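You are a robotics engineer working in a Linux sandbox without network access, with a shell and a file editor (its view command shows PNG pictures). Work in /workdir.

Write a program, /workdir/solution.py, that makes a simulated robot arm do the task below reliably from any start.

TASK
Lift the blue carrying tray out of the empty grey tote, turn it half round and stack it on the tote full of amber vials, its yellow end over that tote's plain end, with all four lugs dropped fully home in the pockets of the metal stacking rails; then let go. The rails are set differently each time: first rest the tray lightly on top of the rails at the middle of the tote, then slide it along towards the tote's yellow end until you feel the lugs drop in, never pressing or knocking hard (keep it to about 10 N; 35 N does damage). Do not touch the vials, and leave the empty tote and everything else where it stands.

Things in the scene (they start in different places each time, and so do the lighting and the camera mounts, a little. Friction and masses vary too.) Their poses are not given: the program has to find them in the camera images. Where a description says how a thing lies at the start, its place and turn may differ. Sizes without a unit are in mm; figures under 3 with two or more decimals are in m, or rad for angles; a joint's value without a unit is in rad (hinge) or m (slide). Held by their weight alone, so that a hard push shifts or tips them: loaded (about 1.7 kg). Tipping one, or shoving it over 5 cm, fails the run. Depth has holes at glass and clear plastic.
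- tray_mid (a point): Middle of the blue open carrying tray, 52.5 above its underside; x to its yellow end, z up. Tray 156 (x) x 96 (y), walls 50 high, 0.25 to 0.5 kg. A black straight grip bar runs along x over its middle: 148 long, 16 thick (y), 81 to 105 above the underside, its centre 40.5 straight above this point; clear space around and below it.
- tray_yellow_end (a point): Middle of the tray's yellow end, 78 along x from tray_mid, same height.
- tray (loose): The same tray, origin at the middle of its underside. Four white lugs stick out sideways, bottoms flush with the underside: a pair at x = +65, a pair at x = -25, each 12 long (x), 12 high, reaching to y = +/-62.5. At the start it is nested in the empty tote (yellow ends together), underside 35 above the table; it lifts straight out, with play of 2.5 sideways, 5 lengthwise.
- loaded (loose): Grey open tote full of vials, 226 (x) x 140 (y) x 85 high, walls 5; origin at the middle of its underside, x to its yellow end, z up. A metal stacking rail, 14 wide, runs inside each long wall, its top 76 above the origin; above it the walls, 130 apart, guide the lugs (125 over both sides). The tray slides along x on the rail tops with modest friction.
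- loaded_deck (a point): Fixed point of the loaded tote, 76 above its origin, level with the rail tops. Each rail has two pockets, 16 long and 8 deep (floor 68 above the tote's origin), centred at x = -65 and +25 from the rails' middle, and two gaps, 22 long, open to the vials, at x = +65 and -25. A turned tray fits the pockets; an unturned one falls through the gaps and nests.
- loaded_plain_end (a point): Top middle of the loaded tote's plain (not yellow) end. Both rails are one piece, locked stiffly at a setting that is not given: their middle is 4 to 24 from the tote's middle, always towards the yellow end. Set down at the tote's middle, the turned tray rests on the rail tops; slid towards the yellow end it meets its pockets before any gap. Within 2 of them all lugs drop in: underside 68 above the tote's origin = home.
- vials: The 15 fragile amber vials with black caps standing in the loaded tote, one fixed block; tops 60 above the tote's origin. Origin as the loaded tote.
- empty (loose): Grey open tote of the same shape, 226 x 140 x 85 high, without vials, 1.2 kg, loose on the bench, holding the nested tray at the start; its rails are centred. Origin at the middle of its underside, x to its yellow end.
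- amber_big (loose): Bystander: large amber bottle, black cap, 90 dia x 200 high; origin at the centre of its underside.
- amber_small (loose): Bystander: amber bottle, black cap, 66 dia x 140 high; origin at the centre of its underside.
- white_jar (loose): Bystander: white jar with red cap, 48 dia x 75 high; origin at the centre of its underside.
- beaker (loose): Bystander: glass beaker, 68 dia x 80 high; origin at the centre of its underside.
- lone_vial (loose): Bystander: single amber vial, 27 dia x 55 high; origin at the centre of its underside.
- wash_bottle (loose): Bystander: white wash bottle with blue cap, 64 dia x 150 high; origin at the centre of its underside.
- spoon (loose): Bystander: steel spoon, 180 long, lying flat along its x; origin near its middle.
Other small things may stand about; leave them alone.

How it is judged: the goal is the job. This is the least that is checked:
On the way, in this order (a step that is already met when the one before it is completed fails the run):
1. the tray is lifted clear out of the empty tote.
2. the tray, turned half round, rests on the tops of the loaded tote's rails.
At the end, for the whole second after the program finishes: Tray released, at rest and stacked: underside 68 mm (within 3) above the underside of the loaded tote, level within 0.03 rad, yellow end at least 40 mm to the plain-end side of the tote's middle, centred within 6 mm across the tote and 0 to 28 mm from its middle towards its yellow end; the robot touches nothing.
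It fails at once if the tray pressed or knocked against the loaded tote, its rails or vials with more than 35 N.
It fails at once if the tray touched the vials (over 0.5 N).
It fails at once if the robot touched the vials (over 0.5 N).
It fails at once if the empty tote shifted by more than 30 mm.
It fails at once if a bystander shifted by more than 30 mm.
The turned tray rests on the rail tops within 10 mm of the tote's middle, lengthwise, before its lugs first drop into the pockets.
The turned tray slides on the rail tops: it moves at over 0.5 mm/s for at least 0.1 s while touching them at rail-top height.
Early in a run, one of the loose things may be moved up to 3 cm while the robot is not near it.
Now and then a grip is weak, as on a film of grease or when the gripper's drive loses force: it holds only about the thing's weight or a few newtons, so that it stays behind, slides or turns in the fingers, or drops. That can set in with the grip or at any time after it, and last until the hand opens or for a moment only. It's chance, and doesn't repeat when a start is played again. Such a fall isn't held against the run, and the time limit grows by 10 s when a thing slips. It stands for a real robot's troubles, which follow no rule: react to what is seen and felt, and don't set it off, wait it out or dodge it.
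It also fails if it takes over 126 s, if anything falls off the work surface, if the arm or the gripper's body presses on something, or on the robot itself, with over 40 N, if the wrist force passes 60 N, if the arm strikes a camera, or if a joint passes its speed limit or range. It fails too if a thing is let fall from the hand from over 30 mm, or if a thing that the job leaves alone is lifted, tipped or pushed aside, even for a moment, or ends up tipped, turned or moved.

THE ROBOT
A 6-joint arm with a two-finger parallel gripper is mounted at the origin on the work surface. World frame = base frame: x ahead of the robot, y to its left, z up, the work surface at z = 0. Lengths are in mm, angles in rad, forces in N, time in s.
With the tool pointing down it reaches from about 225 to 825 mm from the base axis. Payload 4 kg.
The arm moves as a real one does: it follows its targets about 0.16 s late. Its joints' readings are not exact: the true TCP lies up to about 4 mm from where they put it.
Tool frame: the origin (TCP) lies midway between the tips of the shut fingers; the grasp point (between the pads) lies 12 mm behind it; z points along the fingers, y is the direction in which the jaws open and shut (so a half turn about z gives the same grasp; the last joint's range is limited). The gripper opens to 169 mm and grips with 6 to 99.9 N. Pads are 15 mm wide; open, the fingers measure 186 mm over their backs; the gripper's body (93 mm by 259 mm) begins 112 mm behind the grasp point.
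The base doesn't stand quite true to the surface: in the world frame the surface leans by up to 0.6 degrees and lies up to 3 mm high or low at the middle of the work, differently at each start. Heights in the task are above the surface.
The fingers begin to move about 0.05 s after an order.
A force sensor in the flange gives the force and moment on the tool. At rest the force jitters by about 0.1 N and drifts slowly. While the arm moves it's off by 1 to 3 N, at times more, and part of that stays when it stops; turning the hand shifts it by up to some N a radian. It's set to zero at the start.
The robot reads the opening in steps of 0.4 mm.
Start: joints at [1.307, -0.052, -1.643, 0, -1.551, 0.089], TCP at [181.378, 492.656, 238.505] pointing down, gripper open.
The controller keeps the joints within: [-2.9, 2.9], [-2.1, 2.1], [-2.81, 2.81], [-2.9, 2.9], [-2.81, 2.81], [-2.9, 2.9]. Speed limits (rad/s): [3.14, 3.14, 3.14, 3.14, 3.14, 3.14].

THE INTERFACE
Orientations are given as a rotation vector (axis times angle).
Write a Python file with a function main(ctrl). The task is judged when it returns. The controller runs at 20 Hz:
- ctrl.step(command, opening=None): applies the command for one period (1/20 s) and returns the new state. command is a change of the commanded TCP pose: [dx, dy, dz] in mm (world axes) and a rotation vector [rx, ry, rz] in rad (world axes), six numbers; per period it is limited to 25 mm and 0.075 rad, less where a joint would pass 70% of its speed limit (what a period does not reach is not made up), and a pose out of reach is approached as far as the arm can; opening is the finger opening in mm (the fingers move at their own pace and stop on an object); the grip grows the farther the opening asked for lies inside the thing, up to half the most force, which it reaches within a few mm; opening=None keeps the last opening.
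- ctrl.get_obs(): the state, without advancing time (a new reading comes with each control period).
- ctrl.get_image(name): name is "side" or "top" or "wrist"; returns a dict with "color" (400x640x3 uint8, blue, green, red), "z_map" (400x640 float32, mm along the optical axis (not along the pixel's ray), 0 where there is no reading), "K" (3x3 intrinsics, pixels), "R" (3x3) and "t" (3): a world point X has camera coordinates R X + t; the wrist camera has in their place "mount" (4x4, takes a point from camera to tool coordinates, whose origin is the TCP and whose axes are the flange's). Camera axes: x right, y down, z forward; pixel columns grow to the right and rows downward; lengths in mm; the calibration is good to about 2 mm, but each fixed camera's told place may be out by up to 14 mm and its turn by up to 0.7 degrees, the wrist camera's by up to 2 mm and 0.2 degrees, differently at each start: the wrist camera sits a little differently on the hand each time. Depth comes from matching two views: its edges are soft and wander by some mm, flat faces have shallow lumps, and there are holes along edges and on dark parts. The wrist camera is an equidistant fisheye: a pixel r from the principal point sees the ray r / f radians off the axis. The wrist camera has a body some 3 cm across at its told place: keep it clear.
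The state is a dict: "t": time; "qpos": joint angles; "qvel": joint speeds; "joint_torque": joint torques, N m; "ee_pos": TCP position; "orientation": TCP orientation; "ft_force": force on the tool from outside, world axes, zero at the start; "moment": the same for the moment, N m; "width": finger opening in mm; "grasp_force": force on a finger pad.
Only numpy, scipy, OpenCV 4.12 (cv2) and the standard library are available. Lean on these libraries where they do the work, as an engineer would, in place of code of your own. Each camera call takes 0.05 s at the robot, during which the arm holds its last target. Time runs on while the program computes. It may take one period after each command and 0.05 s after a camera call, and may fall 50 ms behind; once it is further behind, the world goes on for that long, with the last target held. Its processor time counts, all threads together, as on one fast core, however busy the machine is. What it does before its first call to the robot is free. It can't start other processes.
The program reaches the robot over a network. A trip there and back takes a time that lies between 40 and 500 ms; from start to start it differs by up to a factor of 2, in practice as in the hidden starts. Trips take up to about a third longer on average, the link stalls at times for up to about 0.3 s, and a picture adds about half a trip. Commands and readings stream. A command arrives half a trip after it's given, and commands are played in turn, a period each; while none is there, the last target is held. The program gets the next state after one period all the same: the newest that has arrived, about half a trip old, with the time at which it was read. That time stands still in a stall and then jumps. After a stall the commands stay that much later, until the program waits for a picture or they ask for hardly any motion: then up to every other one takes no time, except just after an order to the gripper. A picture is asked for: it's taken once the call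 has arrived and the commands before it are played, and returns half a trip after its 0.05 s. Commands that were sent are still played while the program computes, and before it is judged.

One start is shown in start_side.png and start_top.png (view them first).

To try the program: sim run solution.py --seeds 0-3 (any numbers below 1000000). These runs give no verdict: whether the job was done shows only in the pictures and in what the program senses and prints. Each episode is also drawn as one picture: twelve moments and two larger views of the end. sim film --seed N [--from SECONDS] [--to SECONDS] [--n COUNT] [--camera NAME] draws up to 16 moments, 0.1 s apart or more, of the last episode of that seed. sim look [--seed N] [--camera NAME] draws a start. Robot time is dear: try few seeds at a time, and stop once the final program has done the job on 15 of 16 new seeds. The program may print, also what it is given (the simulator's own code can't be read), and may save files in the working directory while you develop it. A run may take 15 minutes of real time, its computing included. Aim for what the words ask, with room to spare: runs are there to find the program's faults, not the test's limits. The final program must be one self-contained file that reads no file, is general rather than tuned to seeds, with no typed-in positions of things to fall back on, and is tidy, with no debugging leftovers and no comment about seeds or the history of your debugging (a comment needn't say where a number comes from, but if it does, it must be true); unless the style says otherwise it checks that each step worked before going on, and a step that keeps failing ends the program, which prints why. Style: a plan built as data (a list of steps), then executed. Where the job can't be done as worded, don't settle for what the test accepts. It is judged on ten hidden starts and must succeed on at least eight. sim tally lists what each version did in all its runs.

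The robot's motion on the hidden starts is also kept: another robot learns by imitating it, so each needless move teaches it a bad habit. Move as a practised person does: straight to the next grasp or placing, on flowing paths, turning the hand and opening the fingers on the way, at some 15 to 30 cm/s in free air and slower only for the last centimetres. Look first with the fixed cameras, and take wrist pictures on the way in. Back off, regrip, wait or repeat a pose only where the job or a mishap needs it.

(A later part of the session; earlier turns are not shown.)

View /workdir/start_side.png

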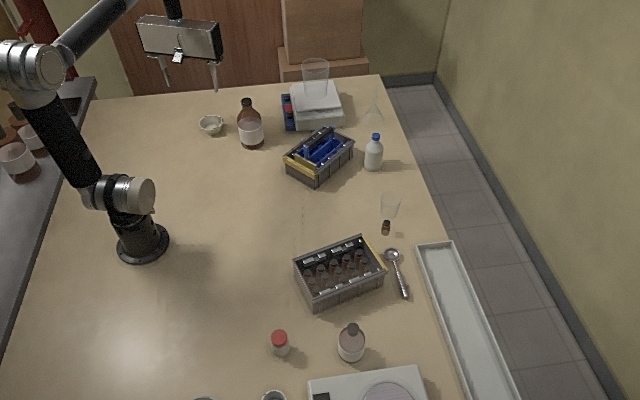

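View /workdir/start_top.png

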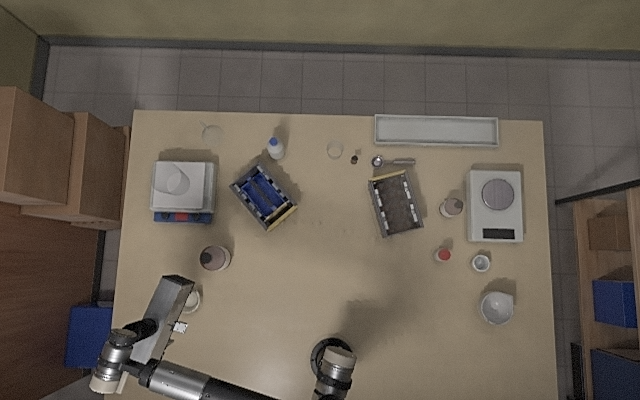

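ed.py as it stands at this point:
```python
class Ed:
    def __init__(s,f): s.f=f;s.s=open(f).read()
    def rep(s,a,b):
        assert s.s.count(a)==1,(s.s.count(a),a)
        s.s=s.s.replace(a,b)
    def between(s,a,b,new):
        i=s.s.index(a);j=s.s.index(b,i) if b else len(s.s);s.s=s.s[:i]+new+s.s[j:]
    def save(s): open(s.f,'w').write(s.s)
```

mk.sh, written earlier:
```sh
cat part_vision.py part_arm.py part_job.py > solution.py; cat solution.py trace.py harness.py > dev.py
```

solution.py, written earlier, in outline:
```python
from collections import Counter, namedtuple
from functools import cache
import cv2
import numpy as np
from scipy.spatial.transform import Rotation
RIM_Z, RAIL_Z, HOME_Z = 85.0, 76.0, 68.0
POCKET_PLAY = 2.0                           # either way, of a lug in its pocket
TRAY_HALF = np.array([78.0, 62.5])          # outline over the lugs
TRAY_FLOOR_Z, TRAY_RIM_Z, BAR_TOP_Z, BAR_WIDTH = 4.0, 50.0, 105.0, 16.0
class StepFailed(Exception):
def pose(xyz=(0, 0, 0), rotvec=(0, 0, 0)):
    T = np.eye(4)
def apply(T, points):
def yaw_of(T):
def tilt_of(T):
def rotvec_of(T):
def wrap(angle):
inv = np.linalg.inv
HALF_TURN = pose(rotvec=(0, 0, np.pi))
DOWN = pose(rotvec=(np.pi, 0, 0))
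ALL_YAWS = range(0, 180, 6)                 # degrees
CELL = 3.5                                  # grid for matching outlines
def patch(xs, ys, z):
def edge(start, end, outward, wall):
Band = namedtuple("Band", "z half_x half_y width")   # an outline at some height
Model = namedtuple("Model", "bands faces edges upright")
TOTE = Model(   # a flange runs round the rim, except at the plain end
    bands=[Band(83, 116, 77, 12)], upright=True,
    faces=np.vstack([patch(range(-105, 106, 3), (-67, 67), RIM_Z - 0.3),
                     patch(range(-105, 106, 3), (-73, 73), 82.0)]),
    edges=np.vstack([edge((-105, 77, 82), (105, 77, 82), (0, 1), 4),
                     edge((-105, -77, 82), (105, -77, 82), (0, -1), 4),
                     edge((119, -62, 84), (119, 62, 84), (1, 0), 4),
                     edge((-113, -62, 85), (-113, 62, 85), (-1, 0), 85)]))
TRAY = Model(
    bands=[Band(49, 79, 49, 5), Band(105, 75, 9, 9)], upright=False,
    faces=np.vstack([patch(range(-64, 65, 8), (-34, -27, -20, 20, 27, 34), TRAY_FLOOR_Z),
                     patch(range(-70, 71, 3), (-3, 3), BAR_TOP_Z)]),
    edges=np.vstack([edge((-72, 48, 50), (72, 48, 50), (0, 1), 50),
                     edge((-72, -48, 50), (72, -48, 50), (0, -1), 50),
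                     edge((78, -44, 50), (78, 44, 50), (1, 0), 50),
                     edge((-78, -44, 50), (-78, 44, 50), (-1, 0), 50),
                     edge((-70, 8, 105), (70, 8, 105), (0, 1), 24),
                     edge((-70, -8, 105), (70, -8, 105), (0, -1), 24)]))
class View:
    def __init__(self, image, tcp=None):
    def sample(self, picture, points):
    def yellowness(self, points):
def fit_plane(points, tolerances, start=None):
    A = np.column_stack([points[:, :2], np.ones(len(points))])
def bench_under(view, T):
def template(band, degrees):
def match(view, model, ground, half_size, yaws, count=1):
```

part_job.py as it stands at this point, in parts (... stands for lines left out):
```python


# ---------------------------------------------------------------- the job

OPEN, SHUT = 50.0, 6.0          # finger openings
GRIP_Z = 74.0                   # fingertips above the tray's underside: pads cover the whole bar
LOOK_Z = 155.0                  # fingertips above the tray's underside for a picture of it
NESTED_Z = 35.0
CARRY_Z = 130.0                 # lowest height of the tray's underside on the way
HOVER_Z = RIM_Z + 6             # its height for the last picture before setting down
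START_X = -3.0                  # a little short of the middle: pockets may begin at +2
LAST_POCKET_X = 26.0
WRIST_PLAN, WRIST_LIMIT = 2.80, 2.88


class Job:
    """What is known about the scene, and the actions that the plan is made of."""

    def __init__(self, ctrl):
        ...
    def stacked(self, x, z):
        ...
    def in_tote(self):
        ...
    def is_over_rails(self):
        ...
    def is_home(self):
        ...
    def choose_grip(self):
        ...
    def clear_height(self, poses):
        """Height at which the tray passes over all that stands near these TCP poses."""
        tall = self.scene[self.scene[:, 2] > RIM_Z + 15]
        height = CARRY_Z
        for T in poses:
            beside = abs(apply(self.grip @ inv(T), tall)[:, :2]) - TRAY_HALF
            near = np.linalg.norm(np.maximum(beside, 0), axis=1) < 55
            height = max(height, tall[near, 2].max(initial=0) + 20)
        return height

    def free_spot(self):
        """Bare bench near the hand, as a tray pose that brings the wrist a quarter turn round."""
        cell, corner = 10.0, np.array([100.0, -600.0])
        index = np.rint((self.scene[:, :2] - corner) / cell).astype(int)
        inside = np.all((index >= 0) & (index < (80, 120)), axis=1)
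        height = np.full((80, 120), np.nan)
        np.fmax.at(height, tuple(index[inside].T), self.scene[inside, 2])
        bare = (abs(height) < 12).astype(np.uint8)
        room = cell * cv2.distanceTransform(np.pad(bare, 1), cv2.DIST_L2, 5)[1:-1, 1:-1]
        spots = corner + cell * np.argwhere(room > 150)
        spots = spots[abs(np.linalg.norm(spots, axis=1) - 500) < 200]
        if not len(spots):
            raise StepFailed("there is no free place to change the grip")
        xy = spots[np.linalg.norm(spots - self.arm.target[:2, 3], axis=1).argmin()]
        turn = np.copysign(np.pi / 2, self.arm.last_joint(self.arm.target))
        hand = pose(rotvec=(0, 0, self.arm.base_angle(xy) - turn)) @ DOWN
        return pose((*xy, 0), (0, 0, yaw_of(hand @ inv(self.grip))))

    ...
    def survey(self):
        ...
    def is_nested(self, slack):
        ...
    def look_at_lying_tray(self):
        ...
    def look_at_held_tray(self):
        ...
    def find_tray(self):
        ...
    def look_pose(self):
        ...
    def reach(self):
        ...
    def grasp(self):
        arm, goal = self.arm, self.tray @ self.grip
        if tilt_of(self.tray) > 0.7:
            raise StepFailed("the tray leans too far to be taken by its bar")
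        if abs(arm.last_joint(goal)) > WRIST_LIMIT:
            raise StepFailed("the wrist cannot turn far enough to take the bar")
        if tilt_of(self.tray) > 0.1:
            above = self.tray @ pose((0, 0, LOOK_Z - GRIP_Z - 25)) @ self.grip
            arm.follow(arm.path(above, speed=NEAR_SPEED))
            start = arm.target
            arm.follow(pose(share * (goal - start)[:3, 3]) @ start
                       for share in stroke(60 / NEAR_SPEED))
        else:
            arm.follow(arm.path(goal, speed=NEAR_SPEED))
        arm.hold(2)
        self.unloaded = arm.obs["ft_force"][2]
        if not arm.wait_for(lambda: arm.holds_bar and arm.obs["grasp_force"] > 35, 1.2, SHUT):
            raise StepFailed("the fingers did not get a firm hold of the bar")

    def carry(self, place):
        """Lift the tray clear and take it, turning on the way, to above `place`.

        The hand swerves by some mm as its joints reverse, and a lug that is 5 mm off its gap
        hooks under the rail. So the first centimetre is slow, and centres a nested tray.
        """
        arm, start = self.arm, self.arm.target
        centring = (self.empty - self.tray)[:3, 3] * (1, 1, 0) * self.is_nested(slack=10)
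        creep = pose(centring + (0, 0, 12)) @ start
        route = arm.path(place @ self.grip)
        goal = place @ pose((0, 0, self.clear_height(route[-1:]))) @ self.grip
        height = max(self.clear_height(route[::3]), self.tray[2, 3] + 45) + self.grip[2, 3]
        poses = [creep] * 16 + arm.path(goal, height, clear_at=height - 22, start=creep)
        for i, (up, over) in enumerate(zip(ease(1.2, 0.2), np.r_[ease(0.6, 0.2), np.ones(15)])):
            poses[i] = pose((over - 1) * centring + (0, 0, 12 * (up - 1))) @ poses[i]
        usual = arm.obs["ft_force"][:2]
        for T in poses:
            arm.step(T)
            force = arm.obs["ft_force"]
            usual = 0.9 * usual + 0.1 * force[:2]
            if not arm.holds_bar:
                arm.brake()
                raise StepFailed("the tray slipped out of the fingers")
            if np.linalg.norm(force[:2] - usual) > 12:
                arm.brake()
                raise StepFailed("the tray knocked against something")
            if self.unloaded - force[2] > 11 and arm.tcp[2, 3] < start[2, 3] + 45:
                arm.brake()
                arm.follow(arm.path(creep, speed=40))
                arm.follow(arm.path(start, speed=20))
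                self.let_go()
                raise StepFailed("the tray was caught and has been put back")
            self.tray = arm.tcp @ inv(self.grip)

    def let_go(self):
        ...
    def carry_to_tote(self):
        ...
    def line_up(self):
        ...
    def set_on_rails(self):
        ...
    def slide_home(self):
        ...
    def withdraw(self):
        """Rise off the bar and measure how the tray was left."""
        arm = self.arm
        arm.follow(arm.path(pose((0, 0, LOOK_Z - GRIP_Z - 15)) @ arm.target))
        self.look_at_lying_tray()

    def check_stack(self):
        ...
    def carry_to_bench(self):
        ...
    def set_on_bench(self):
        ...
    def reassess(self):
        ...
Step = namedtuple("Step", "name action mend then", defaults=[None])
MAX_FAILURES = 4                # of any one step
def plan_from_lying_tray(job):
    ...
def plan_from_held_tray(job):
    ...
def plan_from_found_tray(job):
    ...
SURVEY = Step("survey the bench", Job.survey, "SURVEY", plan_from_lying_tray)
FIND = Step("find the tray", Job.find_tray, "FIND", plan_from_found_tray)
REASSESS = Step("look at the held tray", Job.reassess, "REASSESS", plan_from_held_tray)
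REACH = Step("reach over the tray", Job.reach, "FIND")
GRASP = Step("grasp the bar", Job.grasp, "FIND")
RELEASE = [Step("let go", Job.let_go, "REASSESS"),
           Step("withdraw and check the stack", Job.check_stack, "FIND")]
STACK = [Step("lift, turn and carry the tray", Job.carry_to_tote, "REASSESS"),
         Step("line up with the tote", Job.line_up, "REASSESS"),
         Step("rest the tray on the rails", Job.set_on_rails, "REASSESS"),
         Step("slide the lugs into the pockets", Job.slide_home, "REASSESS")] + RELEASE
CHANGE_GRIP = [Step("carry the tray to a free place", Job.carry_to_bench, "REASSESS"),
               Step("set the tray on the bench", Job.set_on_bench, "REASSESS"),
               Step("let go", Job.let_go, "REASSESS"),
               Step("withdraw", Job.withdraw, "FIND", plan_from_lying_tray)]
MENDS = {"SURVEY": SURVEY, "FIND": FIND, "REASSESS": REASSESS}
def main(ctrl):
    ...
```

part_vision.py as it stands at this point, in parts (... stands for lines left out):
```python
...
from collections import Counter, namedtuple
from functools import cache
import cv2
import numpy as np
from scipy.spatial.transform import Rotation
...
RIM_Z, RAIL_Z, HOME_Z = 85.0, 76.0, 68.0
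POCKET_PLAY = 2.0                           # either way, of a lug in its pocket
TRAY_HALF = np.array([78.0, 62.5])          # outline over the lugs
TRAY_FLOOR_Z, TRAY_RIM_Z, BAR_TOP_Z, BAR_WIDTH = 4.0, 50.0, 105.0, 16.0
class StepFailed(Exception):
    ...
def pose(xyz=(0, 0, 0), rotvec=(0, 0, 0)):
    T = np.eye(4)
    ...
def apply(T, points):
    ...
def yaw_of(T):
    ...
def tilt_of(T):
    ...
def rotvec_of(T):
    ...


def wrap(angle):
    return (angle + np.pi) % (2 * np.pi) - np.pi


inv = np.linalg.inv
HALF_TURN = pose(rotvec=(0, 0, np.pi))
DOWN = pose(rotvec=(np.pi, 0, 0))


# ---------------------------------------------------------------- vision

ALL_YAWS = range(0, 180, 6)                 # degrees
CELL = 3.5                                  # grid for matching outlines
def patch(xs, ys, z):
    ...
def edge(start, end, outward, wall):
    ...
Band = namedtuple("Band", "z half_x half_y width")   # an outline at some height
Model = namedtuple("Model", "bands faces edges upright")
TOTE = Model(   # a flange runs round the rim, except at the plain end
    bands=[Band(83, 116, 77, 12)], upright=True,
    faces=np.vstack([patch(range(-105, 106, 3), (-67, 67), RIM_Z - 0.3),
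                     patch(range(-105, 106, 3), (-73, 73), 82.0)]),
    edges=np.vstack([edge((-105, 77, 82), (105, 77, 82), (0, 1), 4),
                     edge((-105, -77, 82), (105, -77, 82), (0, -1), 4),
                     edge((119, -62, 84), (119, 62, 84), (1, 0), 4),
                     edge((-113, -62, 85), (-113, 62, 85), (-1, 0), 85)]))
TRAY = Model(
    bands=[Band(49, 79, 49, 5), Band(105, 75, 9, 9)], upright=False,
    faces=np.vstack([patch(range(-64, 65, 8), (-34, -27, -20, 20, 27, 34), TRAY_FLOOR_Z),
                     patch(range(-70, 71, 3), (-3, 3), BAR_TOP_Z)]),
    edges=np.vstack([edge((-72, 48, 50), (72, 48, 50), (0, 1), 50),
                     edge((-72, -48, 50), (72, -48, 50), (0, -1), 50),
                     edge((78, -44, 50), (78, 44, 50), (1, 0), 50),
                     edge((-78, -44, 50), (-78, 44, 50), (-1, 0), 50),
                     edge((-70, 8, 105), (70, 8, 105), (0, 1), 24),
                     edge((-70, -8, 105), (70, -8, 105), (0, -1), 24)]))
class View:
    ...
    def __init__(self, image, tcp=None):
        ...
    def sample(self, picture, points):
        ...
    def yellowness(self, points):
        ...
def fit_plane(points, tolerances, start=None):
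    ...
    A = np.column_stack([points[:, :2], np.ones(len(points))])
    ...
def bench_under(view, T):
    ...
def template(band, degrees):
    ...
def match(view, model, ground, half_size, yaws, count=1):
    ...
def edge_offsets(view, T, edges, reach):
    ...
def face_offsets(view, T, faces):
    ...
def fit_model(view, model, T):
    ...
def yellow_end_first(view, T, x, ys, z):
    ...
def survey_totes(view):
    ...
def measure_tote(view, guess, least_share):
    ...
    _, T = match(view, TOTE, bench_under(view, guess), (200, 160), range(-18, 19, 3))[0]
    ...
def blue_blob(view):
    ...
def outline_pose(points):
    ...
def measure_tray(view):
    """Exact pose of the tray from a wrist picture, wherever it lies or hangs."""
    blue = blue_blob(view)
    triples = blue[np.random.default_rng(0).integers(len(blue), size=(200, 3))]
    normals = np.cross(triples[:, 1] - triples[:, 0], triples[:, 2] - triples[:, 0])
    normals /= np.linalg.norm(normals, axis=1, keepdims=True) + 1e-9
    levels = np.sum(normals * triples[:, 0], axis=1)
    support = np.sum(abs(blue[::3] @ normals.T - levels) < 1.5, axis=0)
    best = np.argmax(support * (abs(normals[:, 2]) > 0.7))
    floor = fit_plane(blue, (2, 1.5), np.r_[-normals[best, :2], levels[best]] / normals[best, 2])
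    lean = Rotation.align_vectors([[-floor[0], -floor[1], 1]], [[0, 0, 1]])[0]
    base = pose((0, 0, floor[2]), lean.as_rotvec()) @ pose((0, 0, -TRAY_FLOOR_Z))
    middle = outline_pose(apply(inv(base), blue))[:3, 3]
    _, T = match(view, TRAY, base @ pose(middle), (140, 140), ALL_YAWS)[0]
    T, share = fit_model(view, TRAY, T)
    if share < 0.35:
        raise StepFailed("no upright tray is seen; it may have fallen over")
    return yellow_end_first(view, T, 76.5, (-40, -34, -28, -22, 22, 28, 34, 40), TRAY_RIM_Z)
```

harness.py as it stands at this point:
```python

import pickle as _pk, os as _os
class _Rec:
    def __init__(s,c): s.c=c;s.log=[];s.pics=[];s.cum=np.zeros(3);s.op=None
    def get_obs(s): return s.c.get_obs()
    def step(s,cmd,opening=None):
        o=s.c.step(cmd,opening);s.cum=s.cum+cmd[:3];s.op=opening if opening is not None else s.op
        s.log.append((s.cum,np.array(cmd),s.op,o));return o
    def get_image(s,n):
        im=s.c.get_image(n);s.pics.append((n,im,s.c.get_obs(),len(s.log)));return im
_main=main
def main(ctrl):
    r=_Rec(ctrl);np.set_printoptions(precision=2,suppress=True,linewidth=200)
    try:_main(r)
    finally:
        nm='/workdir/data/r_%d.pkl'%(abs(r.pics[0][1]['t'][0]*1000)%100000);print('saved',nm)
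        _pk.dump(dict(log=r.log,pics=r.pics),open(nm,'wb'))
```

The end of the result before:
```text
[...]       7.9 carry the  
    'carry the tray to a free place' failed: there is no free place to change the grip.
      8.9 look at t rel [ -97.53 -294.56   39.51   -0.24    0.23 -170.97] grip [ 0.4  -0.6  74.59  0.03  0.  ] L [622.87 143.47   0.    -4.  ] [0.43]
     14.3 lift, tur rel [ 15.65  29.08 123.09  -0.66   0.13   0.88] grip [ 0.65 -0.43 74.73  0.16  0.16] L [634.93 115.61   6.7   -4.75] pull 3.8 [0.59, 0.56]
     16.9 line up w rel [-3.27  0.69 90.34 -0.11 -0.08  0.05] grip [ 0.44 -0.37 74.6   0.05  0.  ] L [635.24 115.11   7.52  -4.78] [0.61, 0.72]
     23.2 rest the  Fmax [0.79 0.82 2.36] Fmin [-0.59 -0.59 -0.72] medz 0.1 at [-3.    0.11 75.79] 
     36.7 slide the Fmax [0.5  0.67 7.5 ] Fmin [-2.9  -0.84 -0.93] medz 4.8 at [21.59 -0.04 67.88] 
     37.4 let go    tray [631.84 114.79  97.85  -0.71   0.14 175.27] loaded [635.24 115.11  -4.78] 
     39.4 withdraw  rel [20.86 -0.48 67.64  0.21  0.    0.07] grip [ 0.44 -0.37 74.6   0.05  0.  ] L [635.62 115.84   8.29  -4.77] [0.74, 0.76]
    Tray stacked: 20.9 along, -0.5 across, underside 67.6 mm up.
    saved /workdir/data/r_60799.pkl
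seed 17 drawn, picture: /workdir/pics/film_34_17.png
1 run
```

```bash
cd /workdir; cat > t6.py <<'E'
import pickle,glob
from solution import *
out=[]
for fn in sorted(glob.glob('data/r_*'))[:12]:
    d=pickle.load(open(fn,'rb'));e,l,P=survey_totes(View(d['pics'][0][1]));P=P[(P[:,2]<220)&(np.hypot(*P[:,:2].T)>170)]
    bins=(np.arange(100,901,10),np.arange(-600,601,10))
    n=np.histogram2d(*P[:,:2].T,bins)[0];tot=np.histogram2d(*P[:,:2].T,bins,weights=P[:,2])[0]
    bare=(abs(tot)<7*n).astype('u1');b2=cv2.medianBlur(bare,3)
    room=10*cv2.distanceTransform(np.pad(b2,1),cv2.DIST_L2,5)[1:-1,1:-1]
    X,Y=np.meshgrid(bins[0][:-1],bins[1][:-1],indexing='ij');ok=(abs(np.hypot(X,Y)-500)<220)
    print(room[ok].max())
    out.append(cv2.resize(np.dstack([bare*255,b2*255,((room>125)&ok)*255]).astype('u1')[::-1,::-1],None,fx=3.5,fy=3.5,interpolation=0))
cv2.imwrite('pics/v.png',np.vstack([np.hstack(out[i:i+4]) for i in (0,4,8)]))
E
python t6.py
```

View /workdir/pics/v.png

```text
195.99997
211.72096
197.72096
210.0
215.75197
175.96896
195.75197
241.87595
169.93797
193.78297
171.81398
195.75197
```

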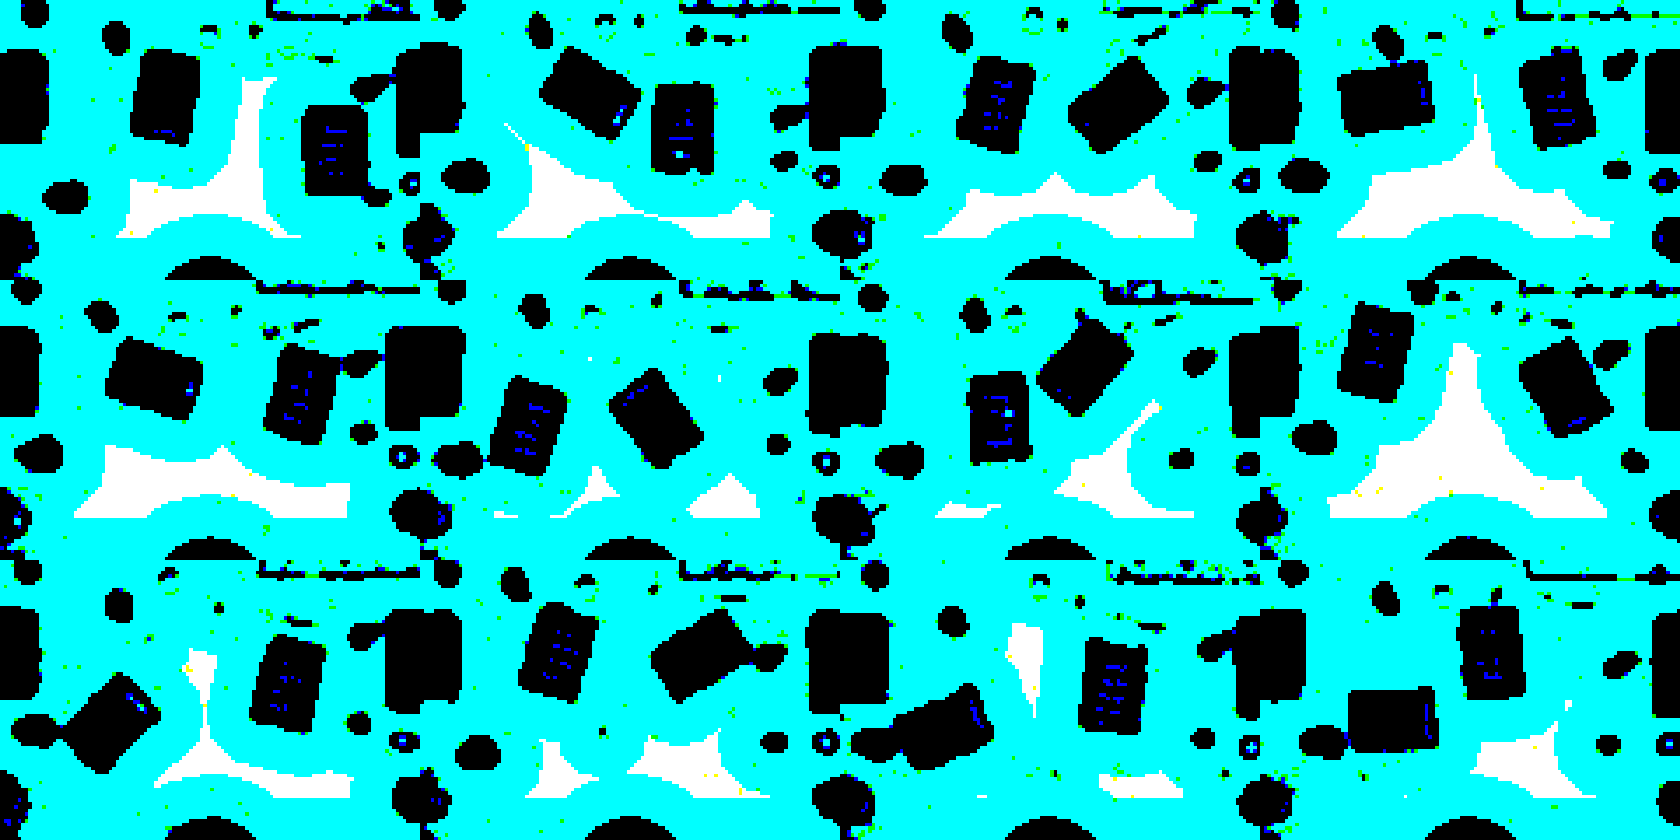

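```bash
cd /workdir; python - <<'E'
from ed import Ed
e=Ed('part_job.py')
e.between("        cell, corner = 10.0","        if not len(spots)",'''        cell = 10.0
        xs, ys = np.arange(100, 901, cell), np.arange(-600, 601, cell)
        x, y, z = self.scene.T
        seen, heights = (np.histogram2d(x, y, (xs, ys), weights=w)[0] for w in (None, z))
        bare = cv2.medianBlur((abs(heights) < 7 * seen).astype(np.uint8), 3)
        room = cell * cv2.distanceTransform(np.pad(bare, 1), cv2.DIST_L2, 5)[1:-1, 1:-1]
        spots = (xs[0], ys[0]) + cell * (np.argwhere(room > 150) + 0.5)
        spots = spots[np.linalg.norm(spots, axis=1) < 600]
''')
e.save()
E
sh mk.sh; sed 's/WRIST_PLAN, WRIST_LIMIT = 2.80/WRIST_PLAN, WRIST_LIMIT = 2.60/' dev.py > cg.py; sim run cg.py --seeds 17
```

```text
seed 17: ran (61.44 s, 0.74 s of it while the program computed)
  peaks (forces smoothed over 0.04 s; joint_speed as a share of its limit): {'wrist_N': 6.15, 'joint_speed': 0.4}
  printed:
      0.5 survey th tray [ 492.98 -129.12   35.      0.      0.      6.  ] loaded [622.87 143.47  -4.  ] 
      5.9 reach ove tray [ 505.16 -144.39   39.9     0.27   -0.2     5.22] loaded [622.87 143.47  -4.  ] [0.74, 0.72]
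      7.9 grasp the q6 -0.29 delay 0.57 err [ 0.4  -0.41 -0.29] in tote [ 0.52 -0.56 34.87] 
     11.3 carry the rel [-213.15 -149.11  133.29    0.22    0.21 -102.8 ] grip [ 0.  0. 74. -0.  0.] L [622.87 143.47   0.    -4.  ] pull 3.8 
     18.7 set the t  [0.61]
     19.4 let go    tray [344.98  84.51 130.    -0.23  -0.12 111.21] loaded [622.87 143.47  -4.  ] 
     21.5 withdraw  tray [344.57  85.05   6.08  -0.57  -0.64 111.06] loaded [622.87 143.47  -4.  ] [0.74]
     26.5 reach ove tray [345.89  80.75   5.87   0.05  -0.53 111.12] loaded [622.87 143.47  -4.  ] [0.83]
     28.3 grasp the q6 1.55 delay 0.66 err [ 0.12 -0.03 -0.24] in tote [-135.73  239.05   -0.24] 
     32.5 lift, tur rel [-47.36  30.35 121.67  -0.21   0.09   0.51] grip [-0.06  0.51 74.75 -0.22 -0.07] L [637.71 113.95   7.73  -4.4 ] pull 5.4 [0.6, 0.64]
     35.4 line up w rel [-2.1  -1.17 90.97 -0.13  0.06  0.26] grip [ 0.13  0.54 74.83 -0.09 -0.05] L [637.21 115.31   7.72  -4.76] [0.62, 0.74]
     42.5 rest the  Fmax [0.58 0.81 2.67] Fmin [-0.95 -0.65 -0.57] medz -0.1 at [-2.99  0.15 75.47] 
     57.1 slide the Fmax [0.39 1.72 7.93] Fmin [-3.06 -0.51 -0.68] medz 6.5 at [24.45 -0.01 67.56] 
     57.8 let go    tray [634.78 113.56  98.67  -0.35   0.06 175.5 ] loaded [637.21 115.31  -4.76] 
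     59.8 withdraw  rel [23.32 -0.04 67.69 -0.13  0.04 -0.08] grip [ 0.13  0.54 74.83 -0.09 -0.05] L [637.98 115.27   8.38  -4.78] [0.7, 0.63]
    Tray stacked: 23.3 along, -0.0 across, underside 67.7 mm up.
    saved /workdir/data/r_60799.pkl
seed 17 drawn, picture: /workdir/pics/film_35_17.png
1 run
```

```bash
cd /workdir; python - <<'E'
from ed import Ed
e=Ed('part_vision.py')
e.rep('''    best = np.argmax(support * (abs(normals[:, 2]) > 0.7))
''','''    support *= abs(normals[:, 2]) > 0.7
    best = support.argmax()
    if support[best] < 20:
        raise StepFailed("the tray's floor is not seen; it may have fallen over")
''')
e.rep('''    """Exact pose of the tray from a wrist picture, wherever it lies or hangs."""''','''    """Exact pose of the tray from a wrist picture, wherever it lies or hangs.

    Its floor, the largest blue plane, gives height and lean; rim and bar give the rest.
    """''')
e.rep('''HALF_TURN = pose(rotvec=(0, 0, np.pi))
DOWN = pose(rotvec=(np.pi, 0, 0))''','''HALF_TURN = pose(rotvec=(0, 0, np.pi))
DOWN = pose(rotvec=(np.pi, 0, 0))           # between a thing's axes and the tool's''')
e.save()
e=Ed('part_job.py')
e.rep("LOOK_Z = 155.0 ","LOOK_Z = 147.0 ")
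e.rep("LOOK_Z - GRIP_Z - 15)","LOOK_Z - GRIP_Z)")
e.rep("LOOK_Z - GRIP_Z - 25)","LOOK_Z - GRIP_Z - 15)")
e.rep("WRIST_PLAN, WRIST_LIMIT = 2.80, 2.88","WRIST_PLAN, WRIST_LIMIT = 2.80, 2.88    # rad, of the last joint: to plan for, and never to pass")
e.rep("OPEN, SHUT = 50.0, 6.0 ","OPEN, SHUT = 56.0, 6.0 ")
e.save()
e=Ed('harness.py')
e.rep("    try:_main(r)\n","    try:_main(r);r.get_image('top');r.get_image('side')\n")
e.save()
E
sh mk.sh; rm data/r_*; sim run dev.py --seeds 10-13 | grep -v -e survey -e 'let go' -e drawn;  sim run dev.py --seeds 23 | grep -v -e survey -e 'let go' -e drawn
cat > t7.py <<'E'
import pickle,glob
from solution import *
out=[]
for fn in sorted(glob.glob('data/r_*')):
    d=pickle.load(open(fn,'rb'));a,b=d['pics'][0][1],d['pics'][-2][1]
    C=np.array([l[1] for l in d['log']]);Z=np.array([l[3]['ee_pos'][2] for l in d['log'] if 13<l[3]['width']<18])
    print(fn,'max v',np.linalg.norm(C[:,:3],axis=1).max()*20,'max rot',np.linalg.norm(C[:,3:],axis=1).max(),'carry z',Z.max()-74)
    g=lambda im:cv2.cvtColor(im['color'],cv2.COLOR_BGR2GRAY)[100:330,170:500]
    out.append(cv2.resize(np.dstack([g(a),g(a),g(b)]),None,fx=2,fy=2,interpolation=cv2.INTER_CUBIC))
out+=[out[0]*0]*5
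cv2.imwrite('pics/v.png',np.vstack([np.hstack(out[i:i+3]) for i in (0,3)]))
E
python t7.py
```

View /workdir/pics/v.png

```text
seed 10: ran (41.44 s, 0.53 s of it while the program computed)
  peaks (forces smoothed over 0.04 s; joint_speed as a share of its limit): {'wrist_N': 6.21, 'joint_speed': 0.26}
  printed:
      6.4 reach ove tray [ 429.9  -273.34   37.74    0.4    -0.43   97.59] loaded [636.5  164.49 -12.  ] [0.69, 0.71]
      8.3 grasp the q6 0.96 delay 0.58 err [-0.07  0.44 -0.25] in tote [ 3.26  1.28 34.89] 
     13.1 lift, tur rel [-39.06  22.36 126.22  -0.37  -0.5   -0.4 ] grip [ 0.68  1.76 74.11  0.03  0.02] L [640.81 143.11   3.3  -11.59] pull 4.9 [0.61, 0.62]
     15.9 line up w rel [-3.42 -0.29 90.66  0.1   0.07  0.48] grip [ 0.93  1.74 74.17 -0.06  0.02] L [641.56 143.54   3.63 -12.1 ] [0.62, 0.75]
     22.5 rest the  Fmax [0.69 0.61 2.53] Fmin [-0.3  -0.56 -0.64] medz -0.0 at [-2.92  0.05 75.84] 
     35.5 slide the Fmax [0.71 1.06 7.19] Fmin [-2.12 -0.86 -1.29] medz 4.3 at [18.97  0.1  67.92] 
     38.2 withdraw  rel [18.1  -0.13 67.87 -0.09  0.04 -0.15] grip [ 0.93  1.74 74.17 -0.06  0.02] L [641.8  143.55   4.01 -11.86] [0.81, 0.62]
    Tray stacked: 18.1 along, -0.1 across, underside 67.9 mm up.
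    saved /workdir/data/r_22900.pkl
seed 11: ran (31.21 s, 0.52 s of it while the program computed)
  peaks (forces smoothed over 0.04 s; joint_speed as a share of its limit): {'wrist_N': 4.24, 'joint_speed': 0.28}
  printed:
      6.0 reach ove tray [ 605.66 -167.11   35.58   -0.53   -0.12   58.7 ] loaded [489.5 143.5 -16. ] [0.78, 0.69]
      7.6 grasp the q6 -1.22 delay 0.48 err [-0.14 -0.36 -0.32] in tote [ 2.05 -0.12 35.06] 
     11.8 lift, tur rel [ 34.32 -28.23 132.48  -0.17   0.05   0.07] grip [ 0.37  0.72 74.43  0.06  0.06] L [494.72 172.93  -1.94 -15.97] pull 5.3 [0.61, 0.62]
     14.4 line up w rel [-4.28  0.23 90.33 -0.01  0.04  0.42] grip [ 0.03  0.68 74.42  0.11  0.  ] L [495.82 172.6   -1.19 -16.44] [0.63, 0.73]
     19.5 rest the  Fmax [0.92 0.63 2.71] Fmin [-0.48 -0.31 -0.52] medz 0.2 at [-2.86 -0.03 75.73] 
     26.3 slide the Fmax [0.54 1.12 7.49] Fmin [-2.19 -0.82 -0.44] medz 0.6 at [ 7.86  0.08 67.79] 
     28.6 withdraw  rel [ 7.42  0.29 67.91 -0.04 -0.02 -0.04] grip [ 0.03  0.68 74.42  0.11  0.  ] L [496.34 172.67  -0.87 -16.37] [0.74, 0.72]
    Tray stacked: 7.4 along, 0.3 across, underside 67.9 mm up.
    saved /workdir/data/r_57168.pkl
seed 12: ran (28.59 s, 0.55 s of it while the program computed)
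  peaks (forces smoothed over 0.04 s; joint_speed as a share of its limit): {'wrist_N': 3.65, 'joint_speed': 0.28}
  printed:
      4.5 reach ove tray [502.27 238.87  37.92  -0.1    0.21 133.36] loaded [ 454.51 -262.5   -11.  ] [0.63, 0.68]
      6.1 grasp the q6 1.34 delay 0.40 err [ 0.08  0.01 -0.33] in tote [ 1.07 -0.83 34.81] 
     10.6 lift, tur rel [-17.03   4.94 126.09   0.01   0.5    0.27] grip [-0.2   0.49 73.98 -0.01 -0.02] L [ 441.62 -264.16    4.48  -11.05] pull 3.6 [0.61, 0.69]
     12.9 line up w rel [-2.23 -0.57 90.33 -0.16  0.01 -0.17] grip [ 0.2   0.68 73.96  0.18 -0.01] L [ 441.4  -263.69    5.23  -11.08] [0.61, 0.73]
     17.4 rest the  Fmax [0.66 0.42 2.33] Fmin [-0.52 -0.65 -0.51] medz 0.1 at [-2.96  0.13 75.88] 
     23.9 slide the Fmax [0.5  0.93 5.69] Fmin [-1.94 -0.68 -0.66] medz 1.0 at [ 8.84  0.16 67.92] 
     26.1 withdraw  rel [ 9.36  0.11 67.95  0.15  0.18  0.38] grip [ 0.2   0.68 73.96  0.18 -0.01] L [ 440.83 -262.82    5.32  -11.33] [0.73, 0.64]
    Tray stacked: 9.4 along, 0.1 across, underside 67.9 mm up.
    saved /workdir/data/r_43410.pkl
seed 13: ran (49.47 s, 0.72 s of it while the program computed)
  peaks (forces smoothed over 0.04 s; joint_speed as a share of its limit): {'wrist_N': 5.54, 'joint_speed': 0.44}
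  printed:
      4.6 reach ove tray [503.72 224.86  39.02   0.17  -0.08  40.69] loaded [ 612. -252.   -9.] [0.64, 0.61]
      6.3 grasp the q6 -0.21 delay 0.45 err [ 0.27 -0.2  -0.4 ] in tote [ 3.29 -1.1  34.98] 
      9.3 carry the rel [-282.29  337.86  133.93    0.21    0.2   -85.92] grip [ 0.  0. 74. -0.  0.] L [ 612. -252.    0.   -9.] pull 6.1 
     13.7 set the t  [0.62]
     16.1 withdraw  tray [315.35  65.4    4.27  -0.02  -0.6  109.56] loaded [ 612. -252.   -9.] [0.77]
     20.9 reach ove tray [312.6   63.08   4.06   0.57  -0.4  109.73] loaded [ 612. -252.   -9.] [0.78]
     22.8 grasp the q6 1.56 delay 0.53 err [ 0.03 -0.45 -0.31] in tote [-247.15    0.97    0.33] 
     27.3 lift, tur rel [ -7.72  43.3  127.07  -0.01  -0.3   -1.16] grip [ 1.33 -0.9  74.41 -0.08  0.13] L [ 584.44 -292.92    2.69   -7.95] pull 8.0 [0.64, 0.53]
     29.9 line up w rel [-2.46 -1.19 91.04 -0.05  0.11  0.25] grip [ 1.24 -0.87 74.44 -0.02  0.05] L [ 583.95 -291.71    2.71   -8.09] [0.63, 0.74]
     35.5 rest the  Fmax [0.57 0.73 2.2 ] Fmin [-0.8  -0.5  -0.78] medz 0.1 at [-2.97 -0.01 75.87] 
     44.4 slide the Fmax [0.45 0.85 6.72] Fmin [-2.17 -0.76 -0.88] medz 2.3 at [12.52  0.02 67.85] 
     46.8 withdraw  rel [12.54 -0.59 67.88 -0.11  0.1  -0.04] grip [ 1.24 -0.87 74.44 -0.02  0.05] L [ 583.45 -291.3     2.91   -8.31] [0.79, 0.64]
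    Tray stacked: 12.5 along, -0.6 across, underside 67.9 mm up.
    saved /workdir/data/r_62817.pkl
4 run
seed 23: ran (33.17 s, 0.53 s of it while the program computed)
  peaks (forces smoothed over 0.04 s; joint_speed as a share of its limit): {'wrist_N': 5.49, 'joint_speed': 0.32}
  printed:
      5.5 reach ove tray [ 441.56 -174.24   43.19    0.07   -0.14  -75.37] loaded [521.  311.5 -14. ] [0.65, 0.65]
      7.3 grasp the q6 1.04 delay 0.41 err [ 0.5   0.02 -0.2 ] in tote [ 1.43 -0.49 34.88] 
     13.5 lift, tur rel [ 23.39  11.52 123.27   0.05   0.32  -0.43] grip [ 0.05  0.1  74.59  0.12  0.09] L [525.41 298.13   6.14 -13.59] pull 7.7 [0.61, 0.58]
     15.8 line up w rel [-2.2  -1.23 90.8  -0.03 -0.06 -0.33] grip [-0.15  0.04 74.49  0.14  0.02] L [525.16 299.14   6.5  -13.32] [0.62, 0.74]
     20.8 rest the  Fmax [0.55 0.6  2.05] Fmin [-0.69 -0.56 -0.5 ] medz 0.0 at [-2.94  0.1  75.71] 
     28.4 slide the Fmax [0.79 0.49 6.21] Fmin [-1.72 -1.6  -0.51] medz 2.0 at [11.27  0.14 67.72] 
     30.6 withdraw  rel [10.    0.51 67.79  0.25  0.    0.1 ] grip [-0.15  0.04 74.49  0.14  0.02] L [525.79 299.01   6.93 -13.46] [0.75, 0.73]
    Tray stacked: 10.0 along, 0.5 across, underside 67.8 mm up.
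    saved /workdir/data/r_28593.pkl
1 run
data/r_22900.pkl max v 266.93838856893836 max rot 0.05581676844131513 carry z 132.79597801276395
data/r_28593.pkl max v 267.66883755875665 max rot 0.06476010468528837 carry z 132.34797177398215
data/r_43410.pkl max v 263.3553876473517 max rot 0.06252074581361432 carry z 133.2412882673762
data/r_57168.pkl max v 267.413913084494 max rot 0.06281336838714285 carry z 133.2857093725633
data/r_62817.pkl max v 267.0415453834744 max rot 0.062315760066349826 carry z 134.01045070082196
```

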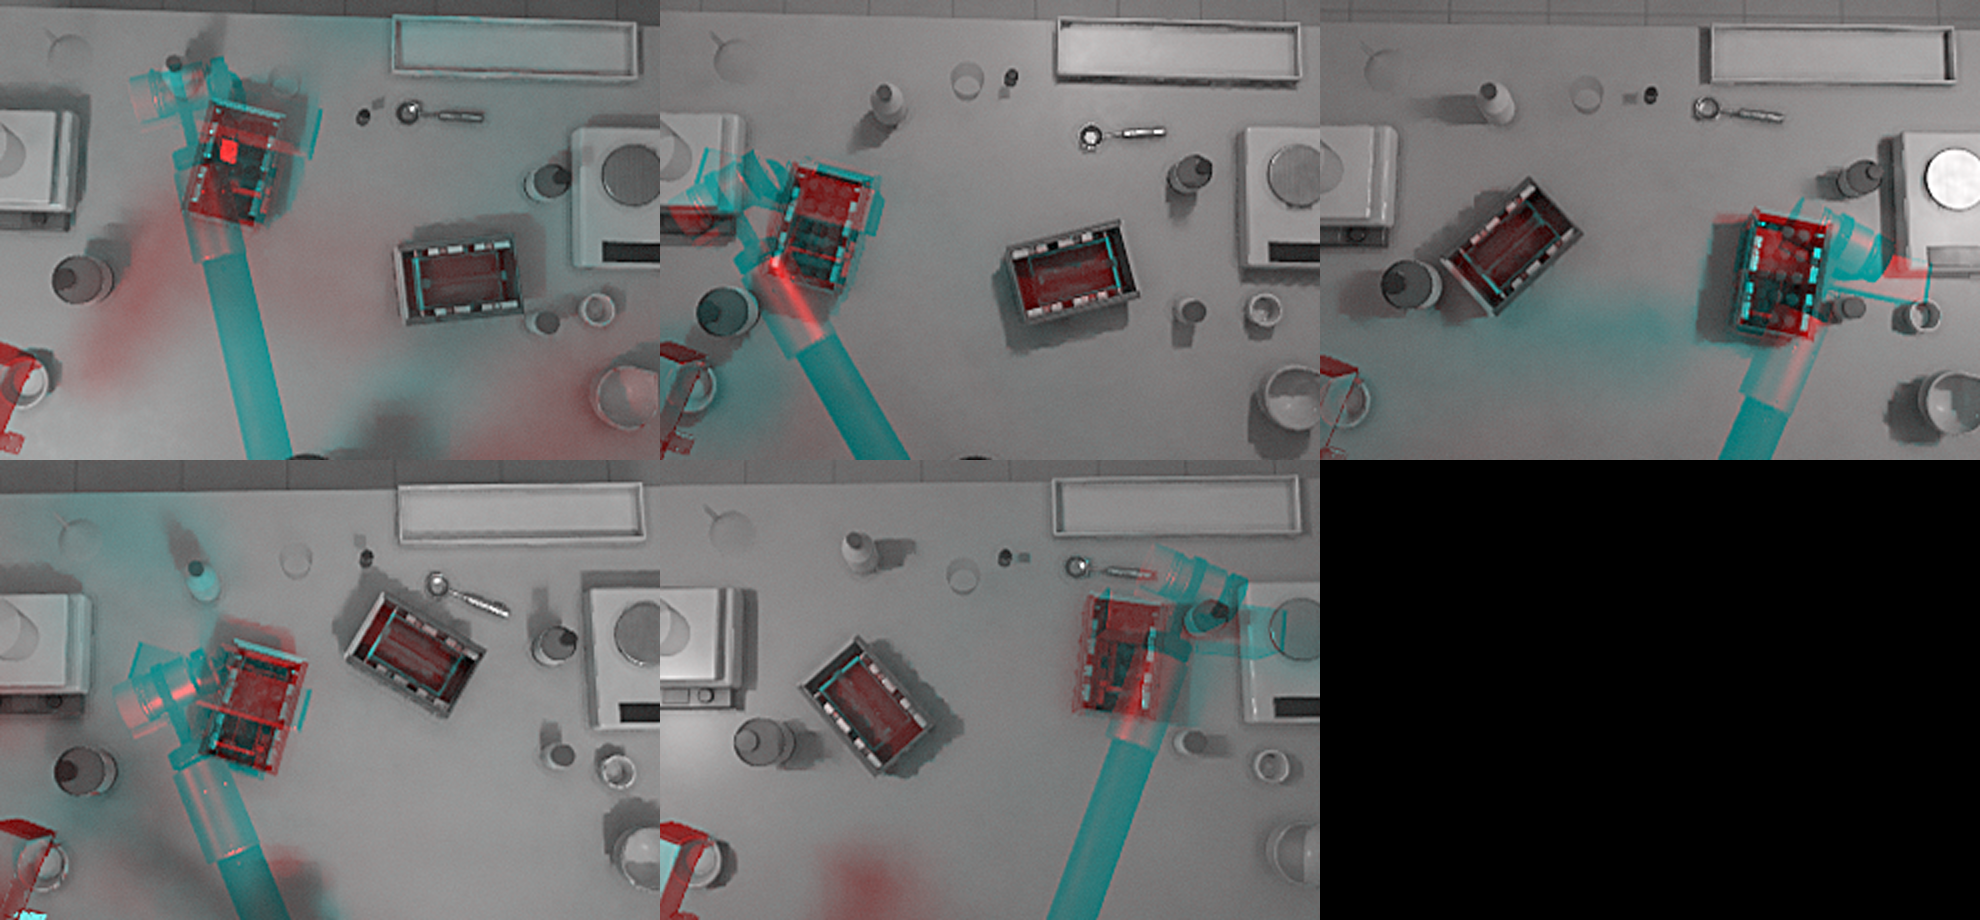

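```bash
cd /workdir; sed -i 's/axis=1) < 55/axis=1) < 70/' part_job.py; sh mk.sh
sed 's/^CARRY_Z = 130.0/CARRY_Z = 220.0/' dev.py > cg.py; sim run cg.py --seeds 1 | grep -v -e survey -e 'let go' -e drawn
sed 's/^        creep = pose(centring/        self.n = getattr(self, "n", 0) + 1; centring = centring + (self.n == 1) * -9 * self.empty[:3, 0]\n&/' dev.py > cg.py; sim run cg.py --seeds 12 | grep -v -e survey -e 'let go' -e drawn
```

```text
seed 1: ran (34.22 s, 0.53 s of it while the program computed)
  peaks (forces smoothed over 0.04 s; joint_speed as a share of its limit): {'wrist_N': 5.81, 'joint_speed': 0.3}
  printed:
      4.1 reach ove tray [433.46 299.2   38.56   0.22  -0.    73.86] loaded [ 559.48 -248.49   15.  ] [0.63, 0.6]
      5.8 grasp the q6 -0.60 delay 0.44 err [ 1.12 -0.02 -0.28] in tote [-0.45 -0.32 34.84] 
     12.4 lift, tur rel [  2.72  37.7  217.34  -0.24  -0.65  -0.58] grip [-0.38 -1.75 74.27 -0.   -0.28] L [ 593.05 -278.42    2.45   15.42] pull 7.1 [0.61, 0.5]
     14.9 line up w rel [-4.94  0.01 90.69 -0.    0.29  0.23] grip [-0.03 -1.68 74.31 -0.08 -0.16] L [ 595.61 -278.04    3.     15.31] [0.63, 0.73]
     19.7 rest the  Fmax [0.35 0.32 2.16] Fmin [-0.82 -1.15 -0.56] medz 0.0 at [-2.88 -0.13 76.04] 
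     29.2 slide the Fmax [0.8  0.62 5.72] Fmin [-1.77 -1.37 -0.63] medz 3.9 at [17.12 -0.17 68.02] 
     31.4 withdraw  rel [17.29  0.12 67.86  0.12 -0.05  0.36] grip [-0.03 -1.68 74.31 -0.08 -0.16] L [ 595.63 -277.75    3.42   15.29] [0.75, 0.73]
    Tray stacked: 17.3 along, 0.1 across, underside 67.9 mm up.
    saved /workdir/data/r_69616.pkl
1 run
seed 12: ran (40.0 s, 0.59 s of it while the program computed)
  peaks (forces smoothed over 0.04 s; joint_speed as a share of its limit): {'wrist_N': 16.48, 'joint_speed': 0.28}
  printed:
      4.3 reach ove tray [502.53 238.62  38.04  -0.13   0.23 133.48] loaded [ 454.51 -262.5   -11.  ] [0.59, 0.68]
      6.0 grasp the q6 1.34 delay 0.37 err [ 0.16 -0.22 -0.28] in tote [ 0.57 -0.8  34.86] 
     11.4 lift, tur rel [-40.66 493.66  47.9   -0.    -0.22 -35.6 ] grip [ 0.  0. 74. -0.  0.] L [ 454.51 -262.5     0.    -11.  ] pull 18.0 
    'lift, turn and carry the tray' failed: the tray was caught and has been put back.
     11.4 look at t rel [-40.66 493.66  47.9   -0.    -0.22 -35.6 ] grip [ 0.  0. 74. -0.  0.] L [ 454.51 -262.5     0.    -11.  ] 
     14.9 find the  tray [501.81 240.11  38.26  -0.36   0.27 133.31] loaded [ 454.51 -262.5   -11.  ] [0.74, 0.63]
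     16.9 grasp the q6 1.35 delay 0.40 err [ 0.42 -0.06 -0.28] in tote [ 1.68 -0.34 35.1 ] 
     21.4 lift, tur rel [-15.31   4.78 125.61  -0.02   0.62   0.2 ] grip [ 1.31  0.58 74.38  0.06 -0.16] L [ 441.31 -264.06    4.38  -11.03] pull 4.8 [0.62, 0.67]
     23.7 line up w rel [-2.32 -0.81 90.33 -0.23  0.04  0.21] grip [ 1.48  0.61 74.34  0.3  -0.16] L [ 440.9  -263.61    5.13  -11.25] [0.63, 0.73]
     28.2 rest the  Fmax [0.66 0.66 2.08] Fmin [-0.84 -0.67 -0.55] medz -0.1 at [-2.86  0.02 76.01] 
     35.3 slide the Fmax [0.39 0.7  5.65] Fmin [-2.42 -0.66 -0.87] medz 2.0 at [ 9.74  0.08 68.  ] 
     37.5 withdraw  rel [ 7.89  0.07 67.86 -0.01  0.07 -0.04] grip [ 1.48  0.61 74.34  0.3  -0.16] L [ 441.42 -263.21    5.53  -11.32] [0.79, 0.66]
    Tray stacked: 7.9 along, 0.1 across, underside 67.9 mm up.
    saved /workdir/data/r_43410.pkl
1 run
```

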